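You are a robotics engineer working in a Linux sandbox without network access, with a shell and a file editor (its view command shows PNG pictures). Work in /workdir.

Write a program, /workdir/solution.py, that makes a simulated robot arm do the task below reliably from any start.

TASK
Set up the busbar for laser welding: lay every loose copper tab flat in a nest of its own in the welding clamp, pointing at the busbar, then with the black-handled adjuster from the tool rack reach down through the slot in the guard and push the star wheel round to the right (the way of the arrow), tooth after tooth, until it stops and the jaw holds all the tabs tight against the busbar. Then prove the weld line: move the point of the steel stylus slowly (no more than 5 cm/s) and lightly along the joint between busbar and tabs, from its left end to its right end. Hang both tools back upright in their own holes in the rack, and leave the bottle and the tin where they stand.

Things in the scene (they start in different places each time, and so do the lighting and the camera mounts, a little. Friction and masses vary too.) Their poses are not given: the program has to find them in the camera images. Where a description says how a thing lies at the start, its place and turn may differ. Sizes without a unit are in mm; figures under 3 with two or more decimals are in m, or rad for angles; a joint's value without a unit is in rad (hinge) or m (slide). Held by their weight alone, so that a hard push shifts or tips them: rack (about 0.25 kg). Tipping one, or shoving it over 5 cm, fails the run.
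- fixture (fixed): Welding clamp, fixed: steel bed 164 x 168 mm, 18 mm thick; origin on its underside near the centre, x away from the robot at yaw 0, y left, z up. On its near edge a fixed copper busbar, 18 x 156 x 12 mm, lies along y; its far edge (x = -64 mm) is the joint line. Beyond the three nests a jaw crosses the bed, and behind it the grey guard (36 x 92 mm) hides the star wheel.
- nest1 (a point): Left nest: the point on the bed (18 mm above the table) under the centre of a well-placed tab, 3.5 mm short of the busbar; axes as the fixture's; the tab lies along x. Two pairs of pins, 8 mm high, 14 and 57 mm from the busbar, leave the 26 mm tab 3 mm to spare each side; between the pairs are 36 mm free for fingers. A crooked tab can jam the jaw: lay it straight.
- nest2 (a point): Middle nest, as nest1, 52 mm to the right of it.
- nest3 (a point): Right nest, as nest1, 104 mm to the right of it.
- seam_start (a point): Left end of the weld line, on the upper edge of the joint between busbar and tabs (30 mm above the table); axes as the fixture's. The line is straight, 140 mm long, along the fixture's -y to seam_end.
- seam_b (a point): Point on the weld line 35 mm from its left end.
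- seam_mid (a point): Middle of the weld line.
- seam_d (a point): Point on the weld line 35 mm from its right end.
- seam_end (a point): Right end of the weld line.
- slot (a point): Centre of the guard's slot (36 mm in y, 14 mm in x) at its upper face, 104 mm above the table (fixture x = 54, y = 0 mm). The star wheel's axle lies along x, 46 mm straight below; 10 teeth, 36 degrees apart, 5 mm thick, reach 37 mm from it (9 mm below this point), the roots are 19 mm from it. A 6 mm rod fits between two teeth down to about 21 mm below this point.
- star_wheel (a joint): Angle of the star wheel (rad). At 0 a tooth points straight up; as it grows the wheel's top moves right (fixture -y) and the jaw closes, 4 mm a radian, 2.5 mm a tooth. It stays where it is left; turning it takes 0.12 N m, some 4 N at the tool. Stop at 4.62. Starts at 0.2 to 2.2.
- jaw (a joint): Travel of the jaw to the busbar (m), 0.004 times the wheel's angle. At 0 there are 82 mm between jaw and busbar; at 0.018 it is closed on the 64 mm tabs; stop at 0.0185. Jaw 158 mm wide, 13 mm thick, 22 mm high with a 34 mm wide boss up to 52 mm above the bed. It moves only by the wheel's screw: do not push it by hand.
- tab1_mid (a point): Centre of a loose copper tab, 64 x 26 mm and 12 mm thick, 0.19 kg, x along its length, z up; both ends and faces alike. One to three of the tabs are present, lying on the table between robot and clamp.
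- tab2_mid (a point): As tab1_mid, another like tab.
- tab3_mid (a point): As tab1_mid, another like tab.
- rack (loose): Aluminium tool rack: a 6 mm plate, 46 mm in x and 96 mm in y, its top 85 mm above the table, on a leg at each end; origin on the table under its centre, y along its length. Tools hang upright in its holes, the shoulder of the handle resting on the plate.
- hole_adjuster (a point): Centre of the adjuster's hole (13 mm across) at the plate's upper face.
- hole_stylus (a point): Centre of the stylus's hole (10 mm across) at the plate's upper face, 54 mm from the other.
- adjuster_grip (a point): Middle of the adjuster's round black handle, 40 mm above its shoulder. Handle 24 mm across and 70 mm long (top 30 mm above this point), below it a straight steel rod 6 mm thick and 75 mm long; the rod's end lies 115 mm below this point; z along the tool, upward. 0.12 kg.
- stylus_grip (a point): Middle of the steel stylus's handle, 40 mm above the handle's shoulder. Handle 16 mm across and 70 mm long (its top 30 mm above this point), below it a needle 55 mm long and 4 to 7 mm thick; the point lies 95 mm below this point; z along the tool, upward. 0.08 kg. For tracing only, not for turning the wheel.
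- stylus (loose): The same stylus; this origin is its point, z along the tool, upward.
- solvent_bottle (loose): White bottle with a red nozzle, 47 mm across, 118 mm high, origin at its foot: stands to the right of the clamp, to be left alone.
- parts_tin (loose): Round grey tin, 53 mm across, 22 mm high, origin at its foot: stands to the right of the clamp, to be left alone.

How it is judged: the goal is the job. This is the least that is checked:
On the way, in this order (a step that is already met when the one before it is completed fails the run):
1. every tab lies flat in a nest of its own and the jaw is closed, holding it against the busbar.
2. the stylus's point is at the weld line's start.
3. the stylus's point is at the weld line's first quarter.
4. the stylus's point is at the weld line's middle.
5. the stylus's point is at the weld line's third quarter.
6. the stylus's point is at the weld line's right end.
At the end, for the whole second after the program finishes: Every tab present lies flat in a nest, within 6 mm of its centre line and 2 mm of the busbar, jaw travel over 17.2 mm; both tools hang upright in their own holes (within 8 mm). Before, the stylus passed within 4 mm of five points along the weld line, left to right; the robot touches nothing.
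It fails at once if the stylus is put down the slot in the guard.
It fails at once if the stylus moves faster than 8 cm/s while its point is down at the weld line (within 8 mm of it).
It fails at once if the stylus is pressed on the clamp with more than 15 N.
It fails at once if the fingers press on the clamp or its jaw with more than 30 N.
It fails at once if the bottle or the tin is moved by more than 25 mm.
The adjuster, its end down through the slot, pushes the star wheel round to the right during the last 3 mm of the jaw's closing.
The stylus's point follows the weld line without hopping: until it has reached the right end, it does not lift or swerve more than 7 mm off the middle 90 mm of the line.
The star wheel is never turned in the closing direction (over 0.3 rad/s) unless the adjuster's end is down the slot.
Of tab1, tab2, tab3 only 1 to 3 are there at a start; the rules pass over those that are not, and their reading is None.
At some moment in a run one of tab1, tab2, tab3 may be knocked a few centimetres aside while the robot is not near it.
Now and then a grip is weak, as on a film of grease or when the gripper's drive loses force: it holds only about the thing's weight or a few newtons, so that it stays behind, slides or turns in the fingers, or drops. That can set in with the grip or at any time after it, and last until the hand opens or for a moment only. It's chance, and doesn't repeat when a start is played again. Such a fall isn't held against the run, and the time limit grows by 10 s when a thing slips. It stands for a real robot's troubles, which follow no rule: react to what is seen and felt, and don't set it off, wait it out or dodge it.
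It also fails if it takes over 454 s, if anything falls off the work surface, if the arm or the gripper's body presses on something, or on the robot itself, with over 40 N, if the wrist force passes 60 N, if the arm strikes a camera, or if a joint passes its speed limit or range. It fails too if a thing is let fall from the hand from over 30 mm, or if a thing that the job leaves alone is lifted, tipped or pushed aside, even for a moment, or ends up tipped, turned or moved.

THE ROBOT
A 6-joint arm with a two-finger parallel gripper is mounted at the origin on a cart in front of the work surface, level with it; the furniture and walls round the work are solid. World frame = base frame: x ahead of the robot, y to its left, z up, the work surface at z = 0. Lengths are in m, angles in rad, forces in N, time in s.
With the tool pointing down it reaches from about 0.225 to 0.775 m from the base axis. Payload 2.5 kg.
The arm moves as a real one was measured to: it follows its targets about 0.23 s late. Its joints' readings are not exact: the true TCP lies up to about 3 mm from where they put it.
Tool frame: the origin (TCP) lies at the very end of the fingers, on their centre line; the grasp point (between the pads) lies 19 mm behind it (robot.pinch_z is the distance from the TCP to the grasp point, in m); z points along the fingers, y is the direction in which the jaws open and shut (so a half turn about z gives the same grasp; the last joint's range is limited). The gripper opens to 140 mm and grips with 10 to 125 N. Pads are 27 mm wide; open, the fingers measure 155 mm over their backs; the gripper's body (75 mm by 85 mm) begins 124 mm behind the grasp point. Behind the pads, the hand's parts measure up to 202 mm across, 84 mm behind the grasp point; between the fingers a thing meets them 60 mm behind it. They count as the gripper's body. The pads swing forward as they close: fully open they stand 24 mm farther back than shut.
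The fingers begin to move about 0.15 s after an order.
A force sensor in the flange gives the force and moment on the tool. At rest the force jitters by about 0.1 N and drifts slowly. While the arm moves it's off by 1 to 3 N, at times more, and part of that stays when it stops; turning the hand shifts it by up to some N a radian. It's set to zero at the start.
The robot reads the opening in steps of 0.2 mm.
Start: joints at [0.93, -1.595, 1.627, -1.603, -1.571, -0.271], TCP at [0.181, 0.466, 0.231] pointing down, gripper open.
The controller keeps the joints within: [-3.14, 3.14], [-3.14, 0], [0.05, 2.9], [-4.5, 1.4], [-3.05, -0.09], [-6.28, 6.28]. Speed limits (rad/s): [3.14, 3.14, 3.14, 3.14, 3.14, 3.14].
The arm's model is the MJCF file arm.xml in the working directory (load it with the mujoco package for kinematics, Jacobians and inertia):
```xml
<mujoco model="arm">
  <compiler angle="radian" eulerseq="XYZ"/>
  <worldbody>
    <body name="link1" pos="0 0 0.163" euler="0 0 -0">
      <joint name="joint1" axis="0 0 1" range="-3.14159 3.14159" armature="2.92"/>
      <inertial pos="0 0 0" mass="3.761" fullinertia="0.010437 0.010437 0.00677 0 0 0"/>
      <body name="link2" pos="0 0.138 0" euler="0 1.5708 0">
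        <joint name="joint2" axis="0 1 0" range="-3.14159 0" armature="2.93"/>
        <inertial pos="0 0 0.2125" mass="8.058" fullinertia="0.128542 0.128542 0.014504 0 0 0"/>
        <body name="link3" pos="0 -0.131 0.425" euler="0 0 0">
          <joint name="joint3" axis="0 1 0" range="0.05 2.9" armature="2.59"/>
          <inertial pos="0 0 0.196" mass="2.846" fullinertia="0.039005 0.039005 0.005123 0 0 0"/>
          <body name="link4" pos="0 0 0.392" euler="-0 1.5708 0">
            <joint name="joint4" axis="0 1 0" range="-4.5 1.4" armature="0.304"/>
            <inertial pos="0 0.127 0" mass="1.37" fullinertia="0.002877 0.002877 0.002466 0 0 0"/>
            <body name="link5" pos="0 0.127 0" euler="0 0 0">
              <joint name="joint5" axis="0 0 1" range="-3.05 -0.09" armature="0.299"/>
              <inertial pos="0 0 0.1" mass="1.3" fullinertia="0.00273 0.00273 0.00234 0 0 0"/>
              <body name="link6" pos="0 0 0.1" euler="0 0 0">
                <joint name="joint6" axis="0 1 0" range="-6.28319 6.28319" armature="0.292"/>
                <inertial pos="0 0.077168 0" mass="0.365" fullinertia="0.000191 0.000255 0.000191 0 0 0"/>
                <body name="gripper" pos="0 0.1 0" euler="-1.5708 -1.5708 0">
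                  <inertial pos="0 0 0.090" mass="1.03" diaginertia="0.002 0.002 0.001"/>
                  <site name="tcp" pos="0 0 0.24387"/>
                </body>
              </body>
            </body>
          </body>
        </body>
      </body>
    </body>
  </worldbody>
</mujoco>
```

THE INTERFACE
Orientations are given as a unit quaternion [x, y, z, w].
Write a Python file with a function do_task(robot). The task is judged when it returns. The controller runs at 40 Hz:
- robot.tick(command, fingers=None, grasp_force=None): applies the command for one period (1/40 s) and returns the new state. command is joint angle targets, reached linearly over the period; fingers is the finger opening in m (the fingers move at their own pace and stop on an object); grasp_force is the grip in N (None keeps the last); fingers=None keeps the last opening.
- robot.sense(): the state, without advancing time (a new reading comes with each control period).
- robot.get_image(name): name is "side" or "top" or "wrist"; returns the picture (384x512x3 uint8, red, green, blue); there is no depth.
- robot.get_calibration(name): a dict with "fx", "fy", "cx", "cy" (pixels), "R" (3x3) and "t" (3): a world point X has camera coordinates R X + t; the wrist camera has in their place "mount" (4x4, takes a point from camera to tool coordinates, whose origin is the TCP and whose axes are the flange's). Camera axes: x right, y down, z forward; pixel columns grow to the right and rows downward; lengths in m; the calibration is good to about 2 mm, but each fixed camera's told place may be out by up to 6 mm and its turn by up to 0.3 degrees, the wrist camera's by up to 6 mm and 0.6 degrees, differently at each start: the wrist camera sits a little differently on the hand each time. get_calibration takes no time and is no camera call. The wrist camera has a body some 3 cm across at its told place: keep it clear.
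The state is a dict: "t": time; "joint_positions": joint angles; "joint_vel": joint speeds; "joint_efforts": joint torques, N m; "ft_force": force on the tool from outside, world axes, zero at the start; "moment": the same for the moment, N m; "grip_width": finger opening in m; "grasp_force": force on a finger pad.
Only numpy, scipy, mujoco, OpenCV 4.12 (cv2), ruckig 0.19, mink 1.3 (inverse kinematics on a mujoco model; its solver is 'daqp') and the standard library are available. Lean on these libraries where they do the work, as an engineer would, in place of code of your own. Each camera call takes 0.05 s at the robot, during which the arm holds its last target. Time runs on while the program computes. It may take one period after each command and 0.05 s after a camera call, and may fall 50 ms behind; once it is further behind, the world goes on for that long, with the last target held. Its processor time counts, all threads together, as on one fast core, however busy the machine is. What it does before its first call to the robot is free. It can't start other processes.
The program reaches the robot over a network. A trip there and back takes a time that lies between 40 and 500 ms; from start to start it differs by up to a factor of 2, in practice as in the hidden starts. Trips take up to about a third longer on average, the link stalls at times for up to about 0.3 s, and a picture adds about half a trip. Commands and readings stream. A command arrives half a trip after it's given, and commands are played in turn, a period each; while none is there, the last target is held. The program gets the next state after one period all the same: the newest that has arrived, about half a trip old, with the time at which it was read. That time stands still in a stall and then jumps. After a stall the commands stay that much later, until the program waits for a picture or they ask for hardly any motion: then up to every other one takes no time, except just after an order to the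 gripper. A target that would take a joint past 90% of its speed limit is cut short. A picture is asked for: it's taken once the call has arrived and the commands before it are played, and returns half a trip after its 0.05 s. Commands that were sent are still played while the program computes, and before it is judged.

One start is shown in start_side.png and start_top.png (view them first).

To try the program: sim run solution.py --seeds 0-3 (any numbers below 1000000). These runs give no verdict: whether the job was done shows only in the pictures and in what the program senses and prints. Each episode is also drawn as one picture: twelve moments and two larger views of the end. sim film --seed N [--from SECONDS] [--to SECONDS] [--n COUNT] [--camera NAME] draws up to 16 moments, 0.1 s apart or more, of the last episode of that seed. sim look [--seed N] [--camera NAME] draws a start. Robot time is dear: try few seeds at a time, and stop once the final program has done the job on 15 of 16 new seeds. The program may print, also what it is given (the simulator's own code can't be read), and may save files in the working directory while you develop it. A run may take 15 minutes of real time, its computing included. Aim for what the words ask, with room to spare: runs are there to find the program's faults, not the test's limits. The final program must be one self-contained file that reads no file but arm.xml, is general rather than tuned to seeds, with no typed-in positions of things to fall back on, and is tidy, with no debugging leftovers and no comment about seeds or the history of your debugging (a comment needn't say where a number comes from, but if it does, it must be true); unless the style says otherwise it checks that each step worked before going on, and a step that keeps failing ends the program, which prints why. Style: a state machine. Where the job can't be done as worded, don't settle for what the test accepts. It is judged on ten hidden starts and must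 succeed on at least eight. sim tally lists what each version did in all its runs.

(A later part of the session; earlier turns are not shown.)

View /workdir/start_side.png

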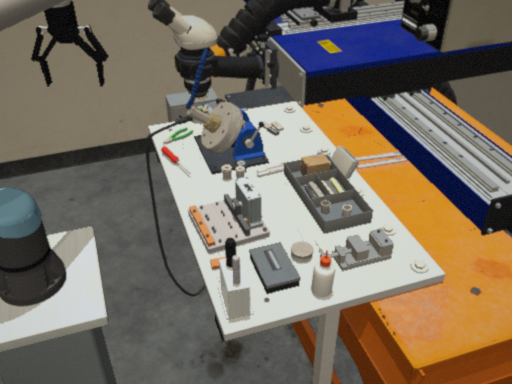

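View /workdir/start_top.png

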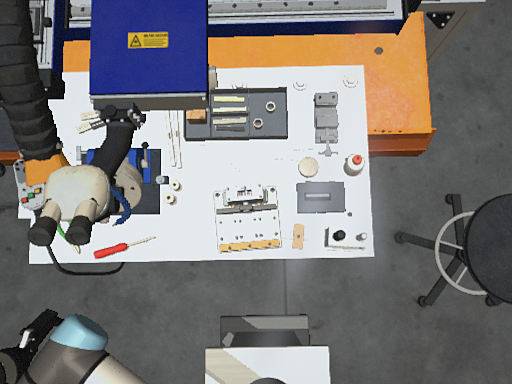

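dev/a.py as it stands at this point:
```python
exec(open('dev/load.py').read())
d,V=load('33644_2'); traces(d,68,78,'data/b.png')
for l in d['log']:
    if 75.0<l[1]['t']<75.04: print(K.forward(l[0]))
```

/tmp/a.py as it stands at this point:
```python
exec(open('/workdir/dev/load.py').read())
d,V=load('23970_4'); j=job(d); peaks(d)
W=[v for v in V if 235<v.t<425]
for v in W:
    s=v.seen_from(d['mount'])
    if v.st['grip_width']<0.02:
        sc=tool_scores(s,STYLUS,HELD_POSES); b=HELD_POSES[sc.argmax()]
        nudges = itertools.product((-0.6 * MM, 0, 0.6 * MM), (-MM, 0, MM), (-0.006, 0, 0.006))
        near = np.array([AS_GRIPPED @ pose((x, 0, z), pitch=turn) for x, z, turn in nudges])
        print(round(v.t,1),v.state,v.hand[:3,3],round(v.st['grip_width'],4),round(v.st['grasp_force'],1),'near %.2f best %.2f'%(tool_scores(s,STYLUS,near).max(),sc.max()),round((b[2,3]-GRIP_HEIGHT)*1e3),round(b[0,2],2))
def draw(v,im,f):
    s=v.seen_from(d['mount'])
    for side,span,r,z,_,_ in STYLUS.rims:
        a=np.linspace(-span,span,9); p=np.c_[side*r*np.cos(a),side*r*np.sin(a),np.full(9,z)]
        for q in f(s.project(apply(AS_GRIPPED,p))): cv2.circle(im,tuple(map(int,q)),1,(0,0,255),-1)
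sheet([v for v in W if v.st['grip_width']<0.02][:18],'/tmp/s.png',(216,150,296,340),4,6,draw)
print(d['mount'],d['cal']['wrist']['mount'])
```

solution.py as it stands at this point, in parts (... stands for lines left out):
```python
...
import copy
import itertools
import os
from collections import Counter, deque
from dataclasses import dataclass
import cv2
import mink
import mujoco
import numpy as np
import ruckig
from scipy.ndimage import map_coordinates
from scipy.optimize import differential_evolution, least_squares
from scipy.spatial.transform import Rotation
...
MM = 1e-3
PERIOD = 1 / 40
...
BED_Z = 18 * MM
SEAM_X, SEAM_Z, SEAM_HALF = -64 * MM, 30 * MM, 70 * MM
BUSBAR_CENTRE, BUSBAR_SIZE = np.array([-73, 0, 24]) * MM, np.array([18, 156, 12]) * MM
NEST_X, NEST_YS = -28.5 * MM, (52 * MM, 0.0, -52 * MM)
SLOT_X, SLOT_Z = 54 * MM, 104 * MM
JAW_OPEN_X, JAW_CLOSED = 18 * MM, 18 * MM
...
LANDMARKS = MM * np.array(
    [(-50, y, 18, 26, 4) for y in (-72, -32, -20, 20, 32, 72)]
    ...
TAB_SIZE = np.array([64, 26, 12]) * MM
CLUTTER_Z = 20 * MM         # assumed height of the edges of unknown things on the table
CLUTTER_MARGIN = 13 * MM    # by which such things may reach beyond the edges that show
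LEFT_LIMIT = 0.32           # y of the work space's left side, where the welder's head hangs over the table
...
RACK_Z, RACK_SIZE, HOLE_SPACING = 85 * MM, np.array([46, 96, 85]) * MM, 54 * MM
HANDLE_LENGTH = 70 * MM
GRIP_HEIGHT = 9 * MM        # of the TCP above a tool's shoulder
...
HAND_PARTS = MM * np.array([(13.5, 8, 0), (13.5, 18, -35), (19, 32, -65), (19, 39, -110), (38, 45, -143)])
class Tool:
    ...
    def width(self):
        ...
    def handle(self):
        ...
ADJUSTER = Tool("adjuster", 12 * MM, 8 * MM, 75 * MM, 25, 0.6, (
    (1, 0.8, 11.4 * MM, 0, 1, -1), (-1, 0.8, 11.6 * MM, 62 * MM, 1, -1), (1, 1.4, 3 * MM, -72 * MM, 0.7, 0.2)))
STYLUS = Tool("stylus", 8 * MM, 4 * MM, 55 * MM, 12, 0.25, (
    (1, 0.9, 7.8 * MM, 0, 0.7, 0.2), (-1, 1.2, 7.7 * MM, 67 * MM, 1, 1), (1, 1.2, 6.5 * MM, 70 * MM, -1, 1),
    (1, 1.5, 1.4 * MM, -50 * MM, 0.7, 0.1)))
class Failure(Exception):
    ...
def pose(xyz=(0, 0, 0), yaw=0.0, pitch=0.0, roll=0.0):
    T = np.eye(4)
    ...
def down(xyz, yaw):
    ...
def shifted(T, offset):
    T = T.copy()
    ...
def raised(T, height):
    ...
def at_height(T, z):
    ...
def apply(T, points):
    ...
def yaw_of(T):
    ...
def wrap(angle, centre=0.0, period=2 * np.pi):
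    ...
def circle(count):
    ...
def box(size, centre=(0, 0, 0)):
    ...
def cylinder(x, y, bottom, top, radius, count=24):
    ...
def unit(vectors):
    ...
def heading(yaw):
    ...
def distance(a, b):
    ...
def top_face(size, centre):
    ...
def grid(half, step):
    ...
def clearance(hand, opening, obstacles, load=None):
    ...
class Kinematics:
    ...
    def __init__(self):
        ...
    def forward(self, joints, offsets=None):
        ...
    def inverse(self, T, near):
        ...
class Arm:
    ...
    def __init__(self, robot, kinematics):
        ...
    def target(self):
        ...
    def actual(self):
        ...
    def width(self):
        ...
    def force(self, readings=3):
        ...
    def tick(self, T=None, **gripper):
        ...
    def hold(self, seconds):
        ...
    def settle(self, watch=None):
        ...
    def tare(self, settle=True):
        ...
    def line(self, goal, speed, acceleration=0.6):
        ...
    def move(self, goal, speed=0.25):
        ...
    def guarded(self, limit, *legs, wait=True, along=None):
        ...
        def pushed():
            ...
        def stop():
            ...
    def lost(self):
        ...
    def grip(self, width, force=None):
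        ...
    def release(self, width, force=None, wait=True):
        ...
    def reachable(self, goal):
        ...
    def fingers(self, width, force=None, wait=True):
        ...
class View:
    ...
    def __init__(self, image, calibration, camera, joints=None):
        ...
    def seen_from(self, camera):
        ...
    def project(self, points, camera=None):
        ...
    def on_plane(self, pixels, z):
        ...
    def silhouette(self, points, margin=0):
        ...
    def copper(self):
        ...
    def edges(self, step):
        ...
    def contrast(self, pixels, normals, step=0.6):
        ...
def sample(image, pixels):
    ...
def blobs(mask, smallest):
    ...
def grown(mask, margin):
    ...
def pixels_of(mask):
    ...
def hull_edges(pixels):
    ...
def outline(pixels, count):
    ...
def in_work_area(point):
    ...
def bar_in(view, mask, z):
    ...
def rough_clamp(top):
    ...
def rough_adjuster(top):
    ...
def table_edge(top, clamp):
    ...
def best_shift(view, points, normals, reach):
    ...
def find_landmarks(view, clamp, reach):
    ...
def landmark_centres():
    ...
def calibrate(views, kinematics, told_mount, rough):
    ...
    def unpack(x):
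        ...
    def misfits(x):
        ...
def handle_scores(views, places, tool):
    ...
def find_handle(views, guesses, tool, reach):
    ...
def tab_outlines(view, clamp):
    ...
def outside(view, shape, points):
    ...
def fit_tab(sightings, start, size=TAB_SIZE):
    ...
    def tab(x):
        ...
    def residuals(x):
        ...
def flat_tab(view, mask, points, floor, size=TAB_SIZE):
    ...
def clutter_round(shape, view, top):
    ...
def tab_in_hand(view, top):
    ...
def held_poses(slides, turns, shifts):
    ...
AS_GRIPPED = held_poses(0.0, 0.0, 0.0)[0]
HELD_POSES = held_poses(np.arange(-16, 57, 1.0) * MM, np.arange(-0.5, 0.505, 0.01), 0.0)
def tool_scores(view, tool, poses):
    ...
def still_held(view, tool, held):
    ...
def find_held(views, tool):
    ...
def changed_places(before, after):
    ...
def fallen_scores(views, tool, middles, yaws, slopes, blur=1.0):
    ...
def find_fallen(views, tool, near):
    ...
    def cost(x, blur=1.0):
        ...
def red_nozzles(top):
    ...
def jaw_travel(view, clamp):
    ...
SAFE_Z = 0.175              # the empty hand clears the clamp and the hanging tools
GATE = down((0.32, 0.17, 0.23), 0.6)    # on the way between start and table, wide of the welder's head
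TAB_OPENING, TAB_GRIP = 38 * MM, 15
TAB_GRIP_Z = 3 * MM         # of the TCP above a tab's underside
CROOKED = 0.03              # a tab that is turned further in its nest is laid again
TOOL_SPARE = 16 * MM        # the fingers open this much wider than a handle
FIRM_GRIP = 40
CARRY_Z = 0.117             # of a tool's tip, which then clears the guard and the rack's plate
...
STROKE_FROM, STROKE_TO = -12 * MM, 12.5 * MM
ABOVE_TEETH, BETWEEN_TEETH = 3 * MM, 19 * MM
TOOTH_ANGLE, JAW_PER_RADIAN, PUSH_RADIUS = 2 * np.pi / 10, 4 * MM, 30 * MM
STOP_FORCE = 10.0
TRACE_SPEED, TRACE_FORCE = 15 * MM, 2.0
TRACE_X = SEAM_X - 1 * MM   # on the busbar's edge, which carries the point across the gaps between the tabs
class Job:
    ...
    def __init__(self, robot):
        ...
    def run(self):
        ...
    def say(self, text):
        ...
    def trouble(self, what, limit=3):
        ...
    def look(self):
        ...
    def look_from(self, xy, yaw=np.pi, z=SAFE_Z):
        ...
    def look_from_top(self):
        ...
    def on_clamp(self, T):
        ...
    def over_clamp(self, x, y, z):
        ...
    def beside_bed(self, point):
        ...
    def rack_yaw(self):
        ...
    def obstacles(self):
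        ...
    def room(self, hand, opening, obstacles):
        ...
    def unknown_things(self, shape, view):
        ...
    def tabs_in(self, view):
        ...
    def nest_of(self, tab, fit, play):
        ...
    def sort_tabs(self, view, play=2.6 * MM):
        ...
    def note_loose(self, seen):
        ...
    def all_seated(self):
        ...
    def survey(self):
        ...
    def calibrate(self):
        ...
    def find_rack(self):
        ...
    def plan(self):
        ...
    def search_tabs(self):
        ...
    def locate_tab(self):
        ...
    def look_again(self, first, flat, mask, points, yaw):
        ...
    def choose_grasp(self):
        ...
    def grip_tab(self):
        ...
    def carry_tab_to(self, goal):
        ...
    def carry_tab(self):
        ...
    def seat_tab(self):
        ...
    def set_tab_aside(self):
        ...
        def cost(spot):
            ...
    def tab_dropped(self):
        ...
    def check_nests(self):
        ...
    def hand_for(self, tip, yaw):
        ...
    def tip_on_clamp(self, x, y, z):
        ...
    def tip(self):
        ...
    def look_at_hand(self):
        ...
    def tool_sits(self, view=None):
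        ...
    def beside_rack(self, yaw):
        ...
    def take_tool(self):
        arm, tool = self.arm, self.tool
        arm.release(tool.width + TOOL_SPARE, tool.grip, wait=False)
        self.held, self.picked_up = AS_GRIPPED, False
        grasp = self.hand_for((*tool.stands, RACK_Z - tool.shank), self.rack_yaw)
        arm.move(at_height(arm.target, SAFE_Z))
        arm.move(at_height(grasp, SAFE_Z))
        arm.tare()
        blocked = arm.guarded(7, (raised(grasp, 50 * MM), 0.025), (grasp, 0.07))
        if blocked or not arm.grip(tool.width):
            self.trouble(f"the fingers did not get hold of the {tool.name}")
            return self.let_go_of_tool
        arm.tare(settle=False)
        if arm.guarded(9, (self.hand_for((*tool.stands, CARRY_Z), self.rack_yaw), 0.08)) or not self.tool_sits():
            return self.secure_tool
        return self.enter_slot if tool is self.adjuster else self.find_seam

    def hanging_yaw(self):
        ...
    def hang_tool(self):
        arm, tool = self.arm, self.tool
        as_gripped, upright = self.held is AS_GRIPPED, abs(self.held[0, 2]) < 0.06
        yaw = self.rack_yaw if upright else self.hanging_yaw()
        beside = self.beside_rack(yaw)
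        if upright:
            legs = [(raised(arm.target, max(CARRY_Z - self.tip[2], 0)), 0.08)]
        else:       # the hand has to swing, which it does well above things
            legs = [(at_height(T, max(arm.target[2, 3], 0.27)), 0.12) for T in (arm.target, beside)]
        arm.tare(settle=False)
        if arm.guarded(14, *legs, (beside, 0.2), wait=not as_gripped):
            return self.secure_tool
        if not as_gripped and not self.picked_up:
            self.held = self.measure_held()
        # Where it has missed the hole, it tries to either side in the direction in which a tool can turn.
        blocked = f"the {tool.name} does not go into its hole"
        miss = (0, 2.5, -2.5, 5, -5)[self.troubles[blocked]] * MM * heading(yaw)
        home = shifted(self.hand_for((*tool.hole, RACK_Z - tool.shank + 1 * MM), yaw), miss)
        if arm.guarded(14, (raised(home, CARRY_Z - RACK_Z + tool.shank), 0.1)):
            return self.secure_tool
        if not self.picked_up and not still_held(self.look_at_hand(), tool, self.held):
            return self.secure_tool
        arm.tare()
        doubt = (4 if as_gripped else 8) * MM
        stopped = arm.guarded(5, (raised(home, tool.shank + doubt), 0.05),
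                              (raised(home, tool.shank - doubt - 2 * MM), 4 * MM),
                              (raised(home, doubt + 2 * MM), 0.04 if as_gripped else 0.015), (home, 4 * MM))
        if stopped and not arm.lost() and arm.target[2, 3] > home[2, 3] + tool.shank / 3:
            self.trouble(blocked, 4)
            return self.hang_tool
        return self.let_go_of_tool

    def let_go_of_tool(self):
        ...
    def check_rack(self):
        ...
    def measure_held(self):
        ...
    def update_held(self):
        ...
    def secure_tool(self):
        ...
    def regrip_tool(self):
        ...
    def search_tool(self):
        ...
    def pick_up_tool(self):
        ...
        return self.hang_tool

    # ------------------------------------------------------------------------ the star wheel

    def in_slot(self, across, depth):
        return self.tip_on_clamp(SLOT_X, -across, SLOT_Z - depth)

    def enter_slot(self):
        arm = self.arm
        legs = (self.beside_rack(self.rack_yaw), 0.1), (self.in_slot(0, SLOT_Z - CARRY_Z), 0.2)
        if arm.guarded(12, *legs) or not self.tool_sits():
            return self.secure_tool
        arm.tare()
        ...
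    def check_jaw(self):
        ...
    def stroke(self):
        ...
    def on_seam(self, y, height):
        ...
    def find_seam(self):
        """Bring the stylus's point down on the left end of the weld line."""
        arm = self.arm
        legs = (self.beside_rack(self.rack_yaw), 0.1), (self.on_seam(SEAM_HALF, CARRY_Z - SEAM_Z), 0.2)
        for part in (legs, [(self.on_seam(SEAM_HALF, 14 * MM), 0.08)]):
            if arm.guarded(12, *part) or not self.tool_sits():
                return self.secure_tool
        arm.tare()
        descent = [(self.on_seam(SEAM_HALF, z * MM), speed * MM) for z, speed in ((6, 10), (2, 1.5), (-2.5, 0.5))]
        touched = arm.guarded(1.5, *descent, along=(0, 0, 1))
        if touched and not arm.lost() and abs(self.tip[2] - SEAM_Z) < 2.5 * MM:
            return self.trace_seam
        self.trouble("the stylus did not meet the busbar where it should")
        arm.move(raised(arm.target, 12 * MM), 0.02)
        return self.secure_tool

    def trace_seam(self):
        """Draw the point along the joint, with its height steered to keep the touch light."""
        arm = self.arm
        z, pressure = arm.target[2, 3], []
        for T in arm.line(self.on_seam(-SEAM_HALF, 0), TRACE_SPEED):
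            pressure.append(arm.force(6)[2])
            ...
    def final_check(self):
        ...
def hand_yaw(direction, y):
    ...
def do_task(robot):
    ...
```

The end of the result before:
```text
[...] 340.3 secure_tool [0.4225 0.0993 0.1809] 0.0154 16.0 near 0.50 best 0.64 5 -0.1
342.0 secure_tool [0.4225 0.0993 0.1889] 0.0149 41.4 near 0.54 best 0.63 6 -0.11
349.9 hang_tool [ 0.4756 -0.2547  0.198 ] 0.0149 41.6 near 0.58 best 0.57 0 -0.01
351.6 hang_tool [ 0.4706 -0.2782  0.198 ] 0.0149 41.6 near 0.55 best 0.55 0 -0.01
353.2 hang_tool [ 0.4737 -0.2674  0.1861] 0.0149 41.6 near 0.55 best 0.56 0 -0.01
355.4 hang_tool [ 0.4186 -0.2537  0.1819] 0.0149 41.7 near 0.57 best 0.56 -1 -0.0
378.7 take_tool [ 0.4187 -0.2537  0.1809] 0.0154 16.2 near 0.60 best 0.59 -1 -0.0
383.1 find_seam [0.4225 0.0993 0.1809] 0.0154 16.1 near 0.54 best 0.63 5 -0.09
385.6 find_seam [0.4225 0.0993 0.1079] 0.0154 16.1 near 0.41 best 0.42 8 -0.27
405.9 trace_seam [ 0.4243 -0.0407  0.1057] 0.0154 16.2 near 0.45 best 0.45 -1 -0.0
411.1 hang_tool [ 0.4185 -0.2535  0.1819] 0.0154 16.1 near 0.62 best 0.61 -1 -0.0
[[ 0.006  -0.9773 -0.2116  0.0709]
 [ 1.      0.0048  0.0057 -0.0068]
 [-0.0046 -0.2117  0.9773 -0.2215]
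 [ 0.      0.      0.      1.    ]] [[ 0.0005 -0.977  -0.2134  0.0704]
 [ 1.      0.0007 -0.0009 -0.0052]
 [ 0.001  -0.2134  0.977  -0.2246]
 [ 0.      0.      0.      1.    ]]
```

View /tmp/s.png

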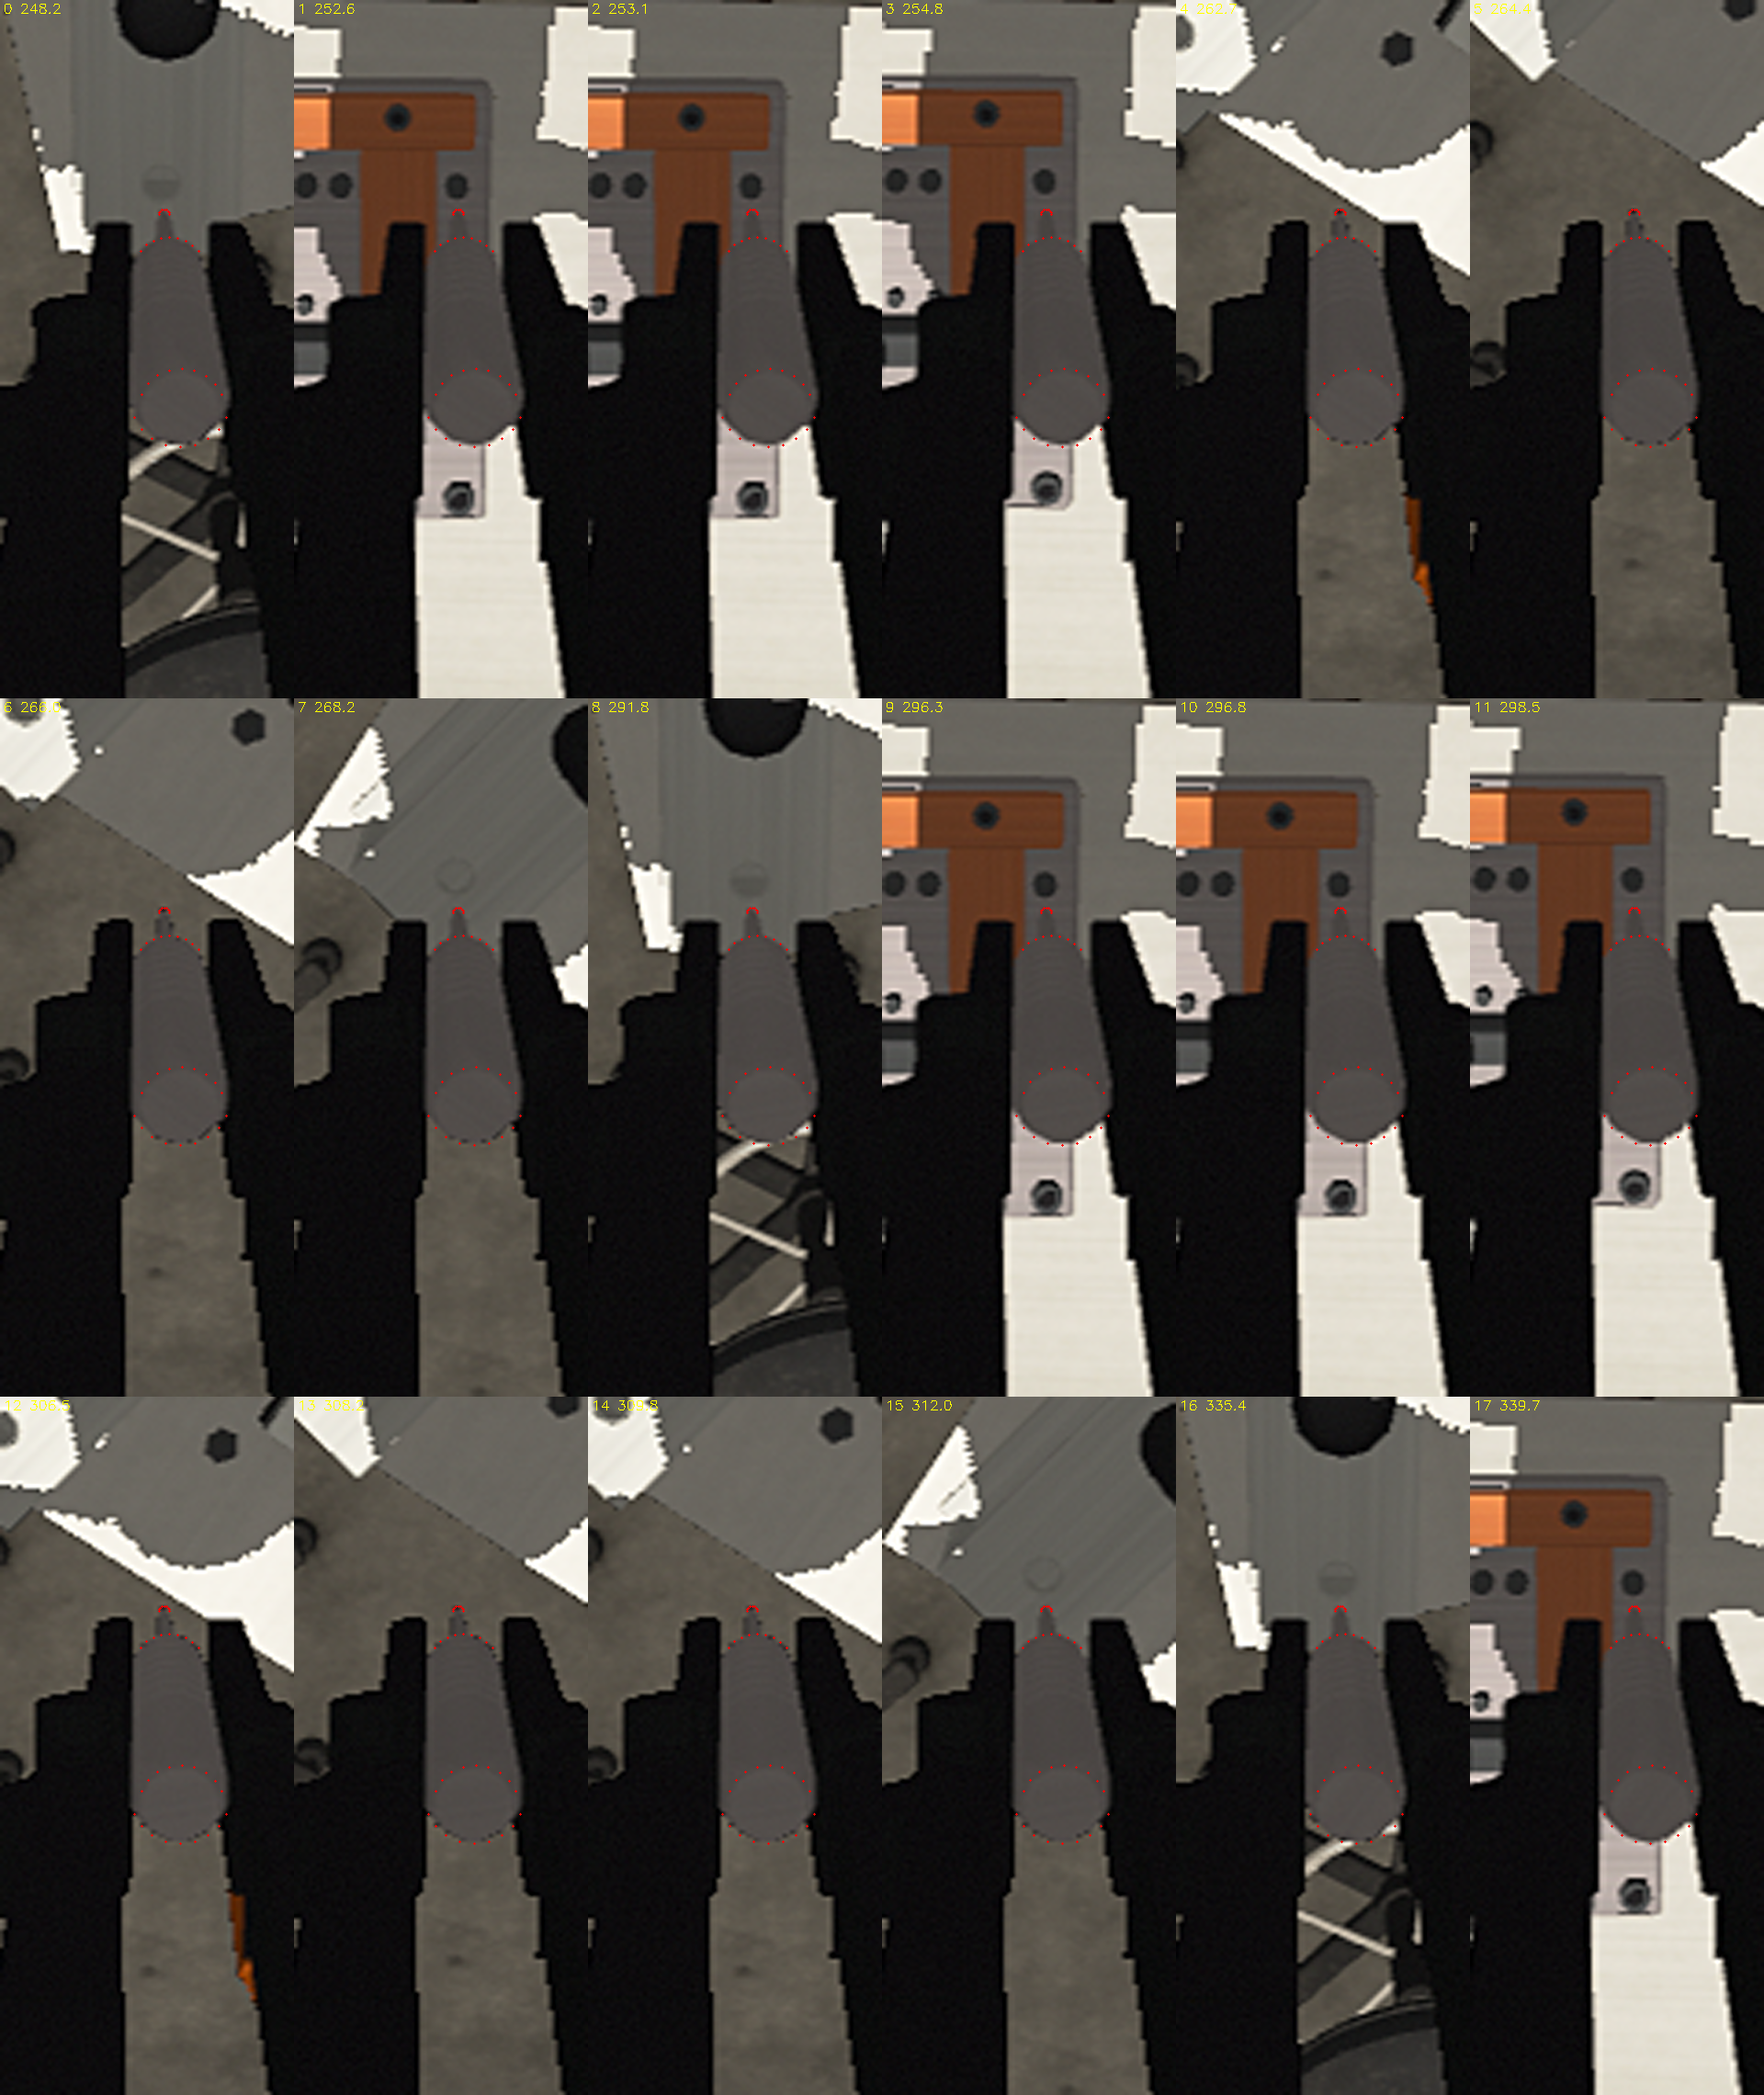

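```bash
cd /workdir && cat > /tmp/a.py <<'E'
exec(open('/workdir/dev/load.py').read())
import os
nudges = list(itertools.product((-0.6 * MM, 0, 0.6 * MM), (-MM, 0, MM), (-0.006, 0, 0.006)))
near = np.array([AS_GRIPPED @ pose((x, 0, z), pitch=turn) for x, z, turn in nudges])
turn=np.abs(HELD_POSES[:,0,2]); slide=np.abs(HELD_POSES[:,2,3]-GRIP_HEIGHT)
for f in sorted(glob.glob('/workdir/data/r_*_*.pkl')):
    key=os.path.basename(f)[2:-4]
    try: d,V=load(key)
    except Exception as e: continue
    for v in V:
        w=v.st['grip_width']
        if v.state not in('take_tool','find_seam','trace_seam','hang_tool','secure_tool','enter_slot','check_jaw') or not .012<w<.0245: continue
        tool=STYLUS if w<.02 else ADJUSTER
        s=v.seen_from(d['mount']); sc=tool_scores(s,tool,HELD_POSES); n=tool_scores(s,tool,near).max(); b=HELD_POSES[sc.argmax()]
        p=sc-np.minimum(1.5*turn,.12)
        if tool is STYLUS or sc.max()-n>.02: print(key,round(v.t,1),tool.name[:3],v.state,'near %.2f  margin %.2f pen %.2f'%(n,sc.max()-n,p.max()-n),round((b[2,3]-GRIP_HEIGHT)*1e3),round(b[0,2],2))
E
python3 /tmp/a.py
```

```bash
cd /workdir && cat > /tmp/b.py <<'E'
exec(open('/workdir/dev/load.py').read())
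d,V=load('4513_4'); peaks(d); print([(round(v.t,1),v.state) for v in V])
sheet([v for v in V if 50<v.t],'/tmp/s2.png',None,1,3)
for l in d['log'][::20]:
    st=l[1]
    if 62<st['t']<100: T=K.forward(st['joint_positions']); print(round(st['t'],1),T[:3,3],T[:3,2],np.round(st['ft_force'],1),round(st['grip_width'],4))
d,V=load('23970_4'); sheet([v for v in V if 108<v.t<166],'/tmp/s3.png',None,1,4)
E
python3 /tmp/b.py; sim film --seed 6 --from 70 --to 100 --n 8 --camera side
```

```text
1588_0 190.5 sty take_tool near 0.81  margin -0.00 pen -0.00 -3 -0.0
1588_0 196.4 sty find_seam near 0.85  margin -0.02 pen -0.02 -2 -0.0
1588_0 219.4 sty trace_seam near 0.87  margin -0.01 pen -0.01 -1 -0.0
1588_0 225.0 sty hang_tool near 0.79  margin 0.01 pen 0.01 -3 -0.0
21176_1 198.8 sty take_tool near 0.81  margin -0.01 pen -0.01 -2 -0.0
21176_1 204.6 sty find_seam near 0.69  margin -0.01 pen -0.01 0 -0.0
21176_1 227.7 sty trace_seam near 0.66  margin 0.00 pen -0.00 -1 -0.0
21176_1 233.0 sty hang_tool near 0.82  margin -0.00 pen -0.00 -2 -0.0
23970_0 146.1 sty take_tool near 0.58  margin 0.00 pen -0.00 -1 -0.0
23970_0 151.7 sty find_seam near 0.40  margin 0.02 pen -0.03 0 -0.3
23970_0 174.5 sty trace_seam near 0.42  margin 0.02 pen -0.00 -3 -0.3
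23970_0 179.6 sty hang_tool near 0.59  margin 0.00 pen -0.00 -1 -0.0
23970_4 248.2 sty take_tool near 0.58  margin 0.00 pen -0.00 -1 -0.0
23970_4 252.6 sty find_seam near 0.51  margin 0.12 pen -0.00 5 -0.1
23970_4 253.1 sty secure_tool near 0.51  margin 0.12 pen -0.00 5 -0.1
23970_4 254.8 sty secure_tool near 0.53  margin 0.10 pen -0.00 6 -0.11
23970_4 262.7 sty hang_tool near 0.55  margin 0.01 pen -0.01 0 -0.01
23970_4 264.4 sty hang_tool near 0.56  margin 0.00 pen -0.01 0 -0.01
23970_4 266.0 sty hang_tool near 0.56  margin -0.00 pen -0.02 0 -0.01
23970_4 268.2 sty hang_tool near 0.56  margin -0.01 pen -0.01 0 -0.0
23970_4 291.8 sty take_tool near 0.61  margin -0.00 pen -0.00 -1 -0.0
23970_4 296.3 sty find_seam near 0.51  margin 0.11 pen -0.01 5 -0.09
23970_4 296.8 sty secure_tool near 0.51  margin 0.12 pen 0.00 5 -0.09
23970_4 298.5 sty secure_tool near 0.54  margin 0.10 pen -0.00 6 -0.11
23970_4 306.5 sty hang_tool near 0.59  margin -0.02 pen -0.03 0 -0.01
23970_4 308.2 sty hang_tool near 0.60  margin -0.02 pen -0.03 0 -0.01
23970_4 309.8 sty hang_tool near 0.59  margin -0.01 pen -0.03 0 -0.01
23970_4 312.0 sty hang_tool near 0.58  margin 0.00 pen -0.00 0 -0.0
23970_4 335.4 sty take_tool near 0.62  margin -0.01 pen -0.01 -1 -0.0
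23970_4 339.7 sty find_seam near 0.50  margin 0.13 pen 0.01 5 -0.1
23970_4 340.3 sty secure_tool near 0.50  margin 0.14 pen 0.02 5 -0.1
23970_4 342.0 sty secure_tool near 0.54  margin 0.10 pen -0.01 6 -0.11
23970_4 349.9 sty hang_tool near 0.58  margin -0.00 pen -0.02 0 -0.01
23970_4 351.6 sty hang_tool near 0.55  margin 0.01 pen -0.01 0 -0.01
23970_4 353.2 sty hang_tool near 0.55  margin 0.01 pen -0.01 0 -0.01
23970_4 355.4 sty hang_tool near 0.57  margin -0.01 pen -0.01 -1 -0.0
23970_4 378.7 sty take_tool near 0.60  margin -0.01 pen -0.01 -1 -0.0
23970_4 383.1 sty find_seam near 0.54  margin 0.10 pen -0.01 5 -0.09
23970_4 385.6 sty find_seam near 0.41  margin 0.01 pen -0.01 8 -0.27
23970_4 405.9 sty trace_seam near 0.45  margin -0.01 pen -0.01 -1 -0.0
23970_4 411.1 sty hang_tool near 0.62  margin -0.01 pen -0.01 -1 -0.0
24630_1 211.2 sty take_tool near 0.78  margin -0.02 pen -0.02 -1 -0.0
24630_1 216.9 sty find_seam near 0.90  margin -0.02 pen -0.02 0 -0.0
24630_1 239.7 sty trace_seam near 0.84  margin -0.00 pen -0.00 0 -0.0
24630_1 245.0 sty hang_tool near 0.78  margin -0.02 pen -0.02 -1 -0.0
33644_0 55.3 adj enter_slot near 0.21  margin 0.68 pen 0.56 25 -0.18
33644_0 55.9 adj secure_tool near 0.25  margin 0.64 pen 0.52 25 -0.18
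33644_0 57.9 adj secure_tool near 0.16  margin 0.74 pen 0.62 25 -0.19
33644_0 64.2 adj hang_tool near 0.15  margin 0.58 pen 0.51 24 -0.19
33644_0 66.2 adj hang_tool near 0.11  margin 0.80 pen 0.68 25 -0.18
33644_0 68.2 adj hang_tool near 0.16  margin 0.60 pen 0.56 25 -0.03
33644_0 70.7 adj hang_tool near 0.10  margin 0.80 pen 0.68 25 -0.18
33644_0 191.7 sty take_tool near 0.86  margin 0.00 pen 0.00 -2 -0.01
33644_0 197.9 sty secure_tool near 0.37  margin 0.45 pen 0.40 19 -0.04
33644_0 199.9 sty secure_tool near 0.39  margin 0.45 pen 0.39 19 -0.04
33644_0 207.6 sty hang_tool near 0.28  margin 0.50 pen 0.46 21 -0.03
33644_0 209.7 sty hang_tool near 0.24  margin 0.52 pen 0.48 20 -0.03
33644_0 211.5 sty hang_tool near 0.29  margin 0.51 pen 0.47 20 -0.03
33644_0 214.0 sty hang_tool near 0.28  margin 0.47 pen 0.44 23 -0.02
33644_0 238.3 sty take_tool near 0.86  margin -0.00 pen -0.00 -2 -0.0
33644_0 243.9 sty find_seam near 0.75  margin -0.03 pen -0.03 0 -0.01
33644_0 267.0 sty trace_seam near 0.73  margin -0.01 pen -0.01 0 -0.0
33644_0 272.3 sty hang_tool near 0.88  margin -0.02 pen -0.02 -2 -0.0
33644_3 111.9 sty take_tool near 0.86  margin -0.01 pen -0.01 -2 -0.0
4513_0 97.4 adj hang_tool near 0.07  margin 0.22 pen 0.10 40 -0.39
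4513_0 99.2 adj hang_tool near 0.10  margin 0.12 pen 0.01 3 0.21
4513_0 101.3 adj hang_tool near 0.12  margin 0.14 pen 0.02 44 -0.44
4513_0 103.8 adj hang_tool near 0.03  margin 0.34 pen 0.22 44 -0.22
4513_0 104.4 adj secure_tool near 0.03  margin 0.33 pen 0.21 44 -0.22
4513_0 106.2 adj secure_tool near 0.05  margin 0.30 pen 0.18 44 -0.23
4513_0 111.5 adj hang_tool near 0.06  margin 0.22 pen 0.10 47 -0.46
4513_0 113.3 adj hang_tool near 0.01  margin 0.26 pen 0.14 40 -0.45
4513_0 115.1 adj hang_tool near -0.00  margin 0.27 pen 0.15 50 0.38
4513_0 117.7 adj hang_tool near 0.11  margin 0.14 pen 0.04 56 0.11
4513_0 118.2 adj secure_tool near 0.11  margin 0.14 pen 0.04 53 -0.22
4513_0 120.1 adj secure_tool near 0.11  margin 0.12 pen 0.04 52 -0.24
4513_0 124.8 adj hang_tool near 0.02  margin 0.18 pen 0.06 48 -0.47
4513_0 126.7 adj hang_tool near -0.01  margin 0.28 pen 0.16 41 -0.46
4513_0 128.4 adj hang_tool near -0.03  margin 0.27 pen 0.15 36 -0.48
4513_0 131.2 adj hang_tool near 0.08  margin 0.12 pen 0.05 2 -0.12
4513_0 131.8 adj secure_tool near 0.08  margin 0.13 pen 0.05 2 -0.12
4513_0 133.6 adj secure_tool near 0.07  margin 0.13 pen 0.03 10 0.15
4513_1 77.0 adj check_jaw near 0.07  margin 0.77 pen 0.77 17 -0.0
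4513_1 77.5 adj secure_tool near 0.09  margin 0.75 pen 0.75 17 -0.0
4513_1 79.5 adj secure_tool near 0.14  margin 0.56 pen 0.56 27 -0.0
4513_1 85.7 adj secure_tool near 0.14  margin 0.52 pen 0.52 27 -0.0
4513_1 87.6 adj secure_tool near 0.12  margin 0.55 pen 0.54 27 -0.01
4513_1 92.7 adj hang_tool near 0.10  margin 0.74 pen 0.72 26 0.01
4513_1 94.6 adj hang_tool near 0.08  margin 0.67 pen 0.65 26 0.01
4513_1 96.5 adj hang_tool near 0.17  margin 0.65 pen 0.63 26 0.01
4513_1 98.8 adj hang_tool near 0.12  margin 0.70 pen 0.68 26 0.01
4513_1 207.5 sty take_tool near 0.84  margin -0.01 pen -0.03 1 -0.01
4513_1 211.9 sty find_seam near 0.88  margin -0.01 pen -0.02 1 -0.01
4513_1 214.5 sty find_seam near 0.83  margin -0.01 pen -0.02 1 -0.01
4513_1 234.9 sty trace_seam near 0.46  margin 0.09 pen 0.03 -2 -0.25
4513_1 235.5 sty secure_tool near 0.36  margin 0.16 pen 0.08 16 0.1
4513_1 237.4 sty secure_tool near 0.30  margin 0.24 pen 0.21 13 0.1
4513_1 244.5 sty hang_tool near 0.31  margin 0.18 pen 0.08 23 0.09
4513_1 246.5 sty hang_tool near 0.23  margin 0.31 pen 0.19 -7 0.43
4513_1 248.4 sty hang_tool near 0.31  margin 0.18 pen 0.11 33 0.05
4513_1 250.8 sty hang_tool near 0.33  margin 0.29 pen 0.17 6 -0.22
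4513_1 251.3 sty secure_tool near 0.32  margin 0.28 pen 0.16 6 -0.22
4513_1 253.3 sty secure_tool near 0.35  margin 0.25 pen 0.13 7 -0.22
4513_1 259.0 sty hang_tool near 0.19  margin 0.25 pen 0.13 -13 0.13
4513_1 261.0 sty hang_tool near 0.24  margin 0.19 pen 0.14 49 0.07
4513_1 262.8 sty hang_tool near 0.24  margin 0.25 pen 0.13 6 0.1
4513_1 265.4 sty hang_tool near 0.24  margin 0.22 pen 0.16 -9 0.04
4513_1 266.0 sty secure_tool near 0.25  margin 0.21 pen 0.15 -7 0.04
4513_1 267.9 sty secure_tool near 0.26  margin 0.17 pen 0.11 -4 0.04
4513_1 271.8 sty hang_tool near 0.37  margin 0.16 pen 0.10 28 0.04
4513_1 273.7 sty hang_tool near 0.22  margin 0.33 pen 0.21 17 0.4
4513_1 275.5 sty hang_tool near 0.27  margin 0.22 pen 0.22 38 -0.0
4513_1 278.0 sty hang_tool near 0.27  margin 0.20 pen 0.16 44 -0.03
4513_1 278.6 sty secure_tool near 0.28  margin 0.20 pen 0.15 44 -0.03
4513_1 280.5 sty secure_tool near 0.25  margin 0.27 pen 0.22 48 -0.03
4513_1 284.3 sty hang_tool near 0.32  margin 0.27 pen 0.15 -12 0.18
4513_1 286.1 sty hang_tool near 0.49  margin 0.18 pen 0.11 -4 0.08
4513_1 287.9 sty hang_tool near 0.36  margin 0.25 pen 0.13 -7 0.14
4513_1 290.6 sty hang_tool near 0.32  margin 0.21 pen 0.14 8 0.05
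4513_1 291.2 sty secure_tool near 0.31  margin 0.22 pen 0.15 8 0.05
4513_1 293.3 sty secure_tool near 0.42  margin 0.14 pen 0.08 9 0.04
4513_1 297.1 sty hang_tool near 0.40  margin 0.11 pen 0.03 34 0.05
4513_1 299.0 sty hang_tool near 0.23  margin 0.34 pen 0.22 22 0.42
4513_1 300.8 sty hang_tool near 0.20  margin 0.28 pen 0.28 44 -0.0
4513_1 303.2 sty hang_tool near 0.36  margin 0.29 pen 0.17 28 -0.27
4513_1 303.8 sty secure_tool near 0.37  margin 0.28 pen 0.16 29 -0.27
4513_1 305.7 sty secure_tool near 0.34  margin 0.33 pen 0.21 30 -0.28
4513_1 311.4 sty hang_tool near 0.43  margin 0.05 pen -0.01 26 0.07
4513_1 313.3 sty hang_tool near 0.29  margin 0.13 pen 0.01 7 -0.15
4513_1 315.0 sty hang_tool near 0.24  margin 0.19 pen 0.17 0 -0.06
4513_1 317.8 sty hang_tool near 0.29  margin 0.13 pen 0.12 11 0.01
4513_3 111.5 sty take_tool near 0.84  margin -0.02 pen -0.02 0 -0.0
4513_4 29.6 sty take_tool near 0.84  margin -0.02 pen -0.02 0 -0.0
589_0 203.5 sty take_tool near 0.70  margin -0.01 pen -0.01 0 -0.0
589_0 209.4 sty find_seam near 0.69  margin -0.02 pen -0.02 0 -0.0
589_0 232.5 sty trace_seam near 0.70  margin -0.00 pen -0.00 -2 -0.0
589_0 237.7 sty hang_tool near 0.70  margin -0.01 pen -0.01 0 -0.0
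```

```text
   99.475 [ 0.1488 -2.2431 12.0916] [ 0.432  -0.2126  0.1744] 0.012444
[(4.8, 'calibrate'), (7.9, 'calibrate'), (11.1, 'calibrate'), (14.0, 'calibrate'), (18.0, 'find_rack'), (21.1, 'find_rack'), (29.6, 'take_tool'), (42.4, 'check_rack'), (45.6, 'check_rack'), (57.1, 'search_tool'), (59.5, 'search_tool'), (61.9, 'search_tool')]
62.8 [ 0.4152 -0.0556  0.22  ] [-0.  0. -1.] [-4.2 -2.4 -0.2] 0.1401
63.3 [ 0.4152 -0.0555  0.22  ] [-0.0006  0.     -1.    ] [-4.7 -2.6 -0.2] 0.1157
63.8 [ 0.4158 -0.0446  0.22  ] [-0.0666 -0.0188 -0.9976] [-5.3 -4.2  0.7] 0.032
64.3 [ 0.4173 -0.0193  0.2197] [-0.1567 -0.1626 -0.9742] [-3.9 -5.8  1.4] 0.032
64.8 [0.419  0.0058 0.2196] [-0.087  -0.365  -0.9269] [-2.6 -5.1  1.4] 0.032
65.3 [0.4197 0.0163 0.22  ] [-0.0079 -0.4363 -0.8998] [-1.7 -6.5  1.4] 0.032
65.8 [0.4197 0.0165 0.22  ] [-0.0059 -0.4377 -0.8991] [-1.7 -7.   1.8] 0.032
66.3 [0.4198 0.0165 0.2199] [-0.0058 -0.4377 -0.8991] [-1.7 -6.8  1.8] 0.032
66.8 [0.4199 0.0165 0.1948] [-0.0056 -0.4377 -0.8991] [-2.  -6.6  2.2] 0.032
67.3 [0.42   0.0166 0.1449] [-0.0058 -0.4377 -0.8991] [-1.9 -6.2  2.5] 0.032
67.8 [0.42   0.0166 0.0974] [-0.0058 -0.4377 -0.8991] [-1.7 -5.9  2.2] 0.032
68.3 [0.4198 0.0165 0.0514] [-0.0063 -0.4377 -0.8991] [-1.8 -6.   1.8] 0.032
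68.8 [0.4197 0.0165 0.0401] [-0.0059 -0.4377 -0.8991] [-2.1 -6.1  2.4] 0.032
69.3 [0.4198 0.0165 0.0342] [-0.0058 -0.4377 -0.8991] [-1.6 -6.7  1.8] 0.032
69.8 [0.4197 0.0165 0.027 ] [-0.0059 -0.4377 -0.8991] [-1.4 -6.2  2.5] 0.032
70.3 [0.4197 0.0165 0.0198] [-0.0059 -0.4377 -0.8991] [-1.3 -6.5  2.6] 0.032
70.8 [0.4197 0.0165 0.0139] [-0.0059 -0.4377 -0.8991] [-2.5 -6.7  1.9] 0.032
71.3 [0.4197 0.0165 0.0126] [-0.0058 -0.4377 -0.8991] [-1.8 -6.2  2. ] 0.032
71.8 [0.4197 0.0165 0.0116] [-0.0058 -0.4377 -0.8991] [-1.6 -6.4  1.9] 0.032
72.3 [0.4197 0.0165 0.0106] [-0.0058 -0.4377 -0.8991] [-1.6 -6.4  1.8] 0.032
72.8 [0.4197 0.0165 0.0098] [-0.0059 -0.4377 -0.8991] [-1.4 -6.7  1.9] 0.032
73.3 [0.4197 0.0165 0.0097] [-0.0058 -0.4377 -0.8991] [-2.5 -4.8  7.4] 0.0142
73.8 [0.4199 0.0165 0.0099] [-0.0054 -0.4379 -0.899 ] [-1.5 -6.   5. ] 0.0124
74.3 [0.4197 0.0211 0.0104] [-0.006  -0.4377 -0.8991] [-1.6 -6.7  1. ] 0.0124
74.8 [0.4199 0.031  0.0121] [-0.006  -0.4376 -0.8991] [-1.5 -6.5  0.5] 0.0124
75.3 [0.42   0.0397 0.0136] [-0.006  -0.4376 -0.8991] [-2.  -7.1  0.2] 0.0124
75.8 [0.4202 0.0496 0.0152] [-0.0059 -0.4376 -0.8991] [-1.8 -6.4  0.1] 0.0124
76.3 [0.4201 0.051  0.0155] [-0.006  -0.4377 -0.8991] [-1.4 -6.4  0.3] 0.0124
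76.8 [0.4201 0.051  0.0253] [-0.0065 -0.4377 -0.8991] [-0.8 -6.7 -0.3] 0.0124
77.3 [0.4205 0.0511 0.0805] [-0.006  -0.4377 -0.8991] [-1.8 -5.9  0.4] 0.0124
77.8 [0.4205 0.0511 0.1424] [-0.006  -0.4377 -0.8991] [-0.6 -6.   1.1] 0.0124
78.3 [0.4205 0.0511 0.2025] [-0.006  -0.4377 -0.8991] [-1.6 -6.5 -0.2] 0.0124
78.8 [0.4205 0.0511 0.258 ] [-0.0056 -0.4376 -0.8991] [-2.2 -6.3  1.9] 0.0124
79.3 [0.4221 0.0431 0.2695] [-0.0257 -0.3979 -0.9171] [-2.2 -5.2  0.2] 0.0124
79.8 [ 0.4347 -0.0083  0.2689] [-0.0533 -0.132  -0.9898] [-3.  -6.   0.6] 0.0124
80.3 [ 0.4496 -0.0659  0.2689] [ 0.1071  0.117  -0.9873] [-3.2 -3.9 -1. ] 0.0124
80.8 [ 0.4629 -0.1164  0.2691] [ 0.356   0.2021 -0.9124] [-3.8 -4.4 -1.9] 0.0124
81.3 [ 0.4798 -0.1809  0.2693] [ 0.676   0.0839 -0.7321] [-2.8 -2.4 -2.4] 0.0124
81.8 [ 0.488  -0.2168  0.2695] [ 0.8032 -0.0762 -0.5909] [-3.2 -2.5 -2.9] 0.0124
82.3 [ 0.4885 -0.2189  0.233 ] [ 0.8087 -0.0859 -0.582 ] [-3.  -2.7 -2.6] 0.0124
82.8 [ 0.4884 -0.2184  0.2077] [ 0.8087 -0.0859 -0.5819] [-2.6 -2.4 -2.4] 0.0124
83.3 [ 0.4884 -0.2184  0.2073] [ 0.8087 -0.086  -0.5819] [-2.3 -2.2 -2.6] 0.0124
83.8 [ 0.4784 -0.2174  0.2074] [ 0.8085 -0.0857 -0.5822] [-1.5 -2.7 -3.4] 0.0124
84.3 [ 0.4398 -0.2137  0.2082] [ 0.808  -0.0859 -0.5828] [-2.2 -2.6 -3.2] 0.0124
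84.8 [ 0.4337 -0.2126  0.2083] [ 0.8087 -0.086  -0.5819] [-2.  -2.5 -2.9] 0.0124
85.3 [ 0.4337 -0.2126  0.2083] [ 0.8087 -0.0859 -0.5818] [-2.3 -2.7 -2.7] 0.0124
85.8 [ 0.4337 -0.2126  0.2068] [ 0.8088 -0.0861 -0.5818] [-2.4 -2.6 -2. ] 0.0124
86.3 [ 0.4337 -0.2126  0.1873] [ 0.8087 -0.0859 -0.5819] [-2.4 -2.5 -2.8] 0.0124
86.8 [ 0.4337 -0.2126  0.1829] [ 0.8087 -0.0859 -0.5818] [-2.9 -2.5 -2.1] 0.0124
87.3 [ 0.4337 -0.2126  0.1811] [ 0.8087 -0.0859 -0.5819] [-2.3 -2.6 -2.6] 0.0124
87.8 [ 0.4337 -0.2126  0.1789] [ 0.8087 -0.0859 -0.5819] [-2.5 -2.5 -2.2] 0.0124
88.3 [ 0.4337 -0.2126  0.1771] [ 0.8087 -0.0859 -0.5818] [-2.3 -2.4 -3.1] 0.0124
88.8 [ 0.4338 -0.2126  0.1755] [ 0.8092 -0.0861 -0.5811] [-2.1 -2.4  0.7] 0.0124
89.3 [ 0.4343 -0.2128  0.1747] [ 0.8105 -0.0867 -0.5792] [-1.  -2.3  9. ] 0.0124
89.8 [ 0.4339 -0.2126  0.1777] [ 0.8093 -0.086  -0.581 ] [-2.8 -2.3 -3.8] 0.0124
90.3 [ 0.434  -0.2131  0.2254] [ 0.8094 -0.0862 -0.5809] [-2.  -2.6 -3.3] 0.0124
90.8 [ 0.434  -0.2128  0.2674] [ 0.8094 -0.0863 -0.5808] [-2.4 -2.5 -2.7] 0.0124
91.3 [ 0.4681 -0.2169  0.2697] [ 0.8078 -0.0854 -0.5833] [-2.2 -2.4 -2.9] 0.0124
91.8 [ 0.4879 -0.2185  0.263 ] [ 0.8088 -0.0861 -0.5817] [-3.3 -2.8 -1.4] 0.0124
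92.3 [ 0.4884 -0.2186  0.2148] [ 0.8086 -0.0857 -0.5821] [-2.3 -2.1 -2.5] 0.0124
92.8 [ 0.4884 -0.2184  0.2074] [ 0.8087 -0.0859 -0.5819] [-2.3 -2.1 -2.4] 0.0124
93.2 [ 0.4884 -0.2184  0.2073] [ 0.8087 -0.0859 -0.5819] [-2.4 -2.4 -2.4] 0.0124
93.8 [ 0.4772 -0.2172  0.2074] [ 0.8085 -0.0854 -0.5822] [-1.7 -2.4 -2.5] 0.0124
94.3 [ 0.4348 -0.2131  0.2083] [ 0.8082 -0.0862 -0.5825] [-3.  -2.4 -2.8] 0.0124
94.8 [ 0.4312 -0.2124  0.2083] [ 0.8087 -0.086  -0.5818] [-1.8 -2.9 -3.1] 0.0124
95.3 [ 0.4312 -0.2123  0.2083] [ 0.8087 -0.0859 -0.5818] [-2.  -2.7 -2.8] 0.0124
95.8 [ 0.4312 -0.2124  0.2017] [ 0.8088 -0.086  -0.5818] [-2.6 -3.1 -2.7] 0.0124
96.3 [ 0.4312 -0.2123  0.1853] [ 0.8087 -0.0858 -0.5819] [-2.4 -2.3 -2.6] 0.0124
96.8 [ 0.4312 -0.2123  0.1825] [ 0.8087 -0.0859 -0.5819] [-2.6 -2.8 -3.1] 0.0124
97.3 [ 0.4312 -0.2123  0.1806] [ 0.8087 -0.0859 -0.5819] [-2.2 -2.8 -3.1] 0.0124
97.8 [ 0.4312 -0.2123  0.1785] [ 0.8087 -0.0859 -0.5818] [-2.  -2.5 -2.8] 0.0124
98.3 [ 0.4312 -0.2123  0.1765] [ 0.8087 -0.0859 -0.5818] [-2.3 -2.7 -2.3] 0.0124
98.8 [ 0.4314 -0.2124  0.1755] [ 0.8093 -0.0861 -0.5811] [-1.6 -2.5  1.5] 0.0124
99.3 [ 0.4318 -0.2125  0.1746] [ 0.8106 -0.0867 -0.5792] [-0.3 -2.1 10.1] 0.0124
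99.8 [ 0.4315 -0.2124  0.1759] [ 0.8096 -0.0862 -0.5806] [-2.3 -2.7 -2.5] 0.0124
picture: /workdir/pics/part_7_6.png
```

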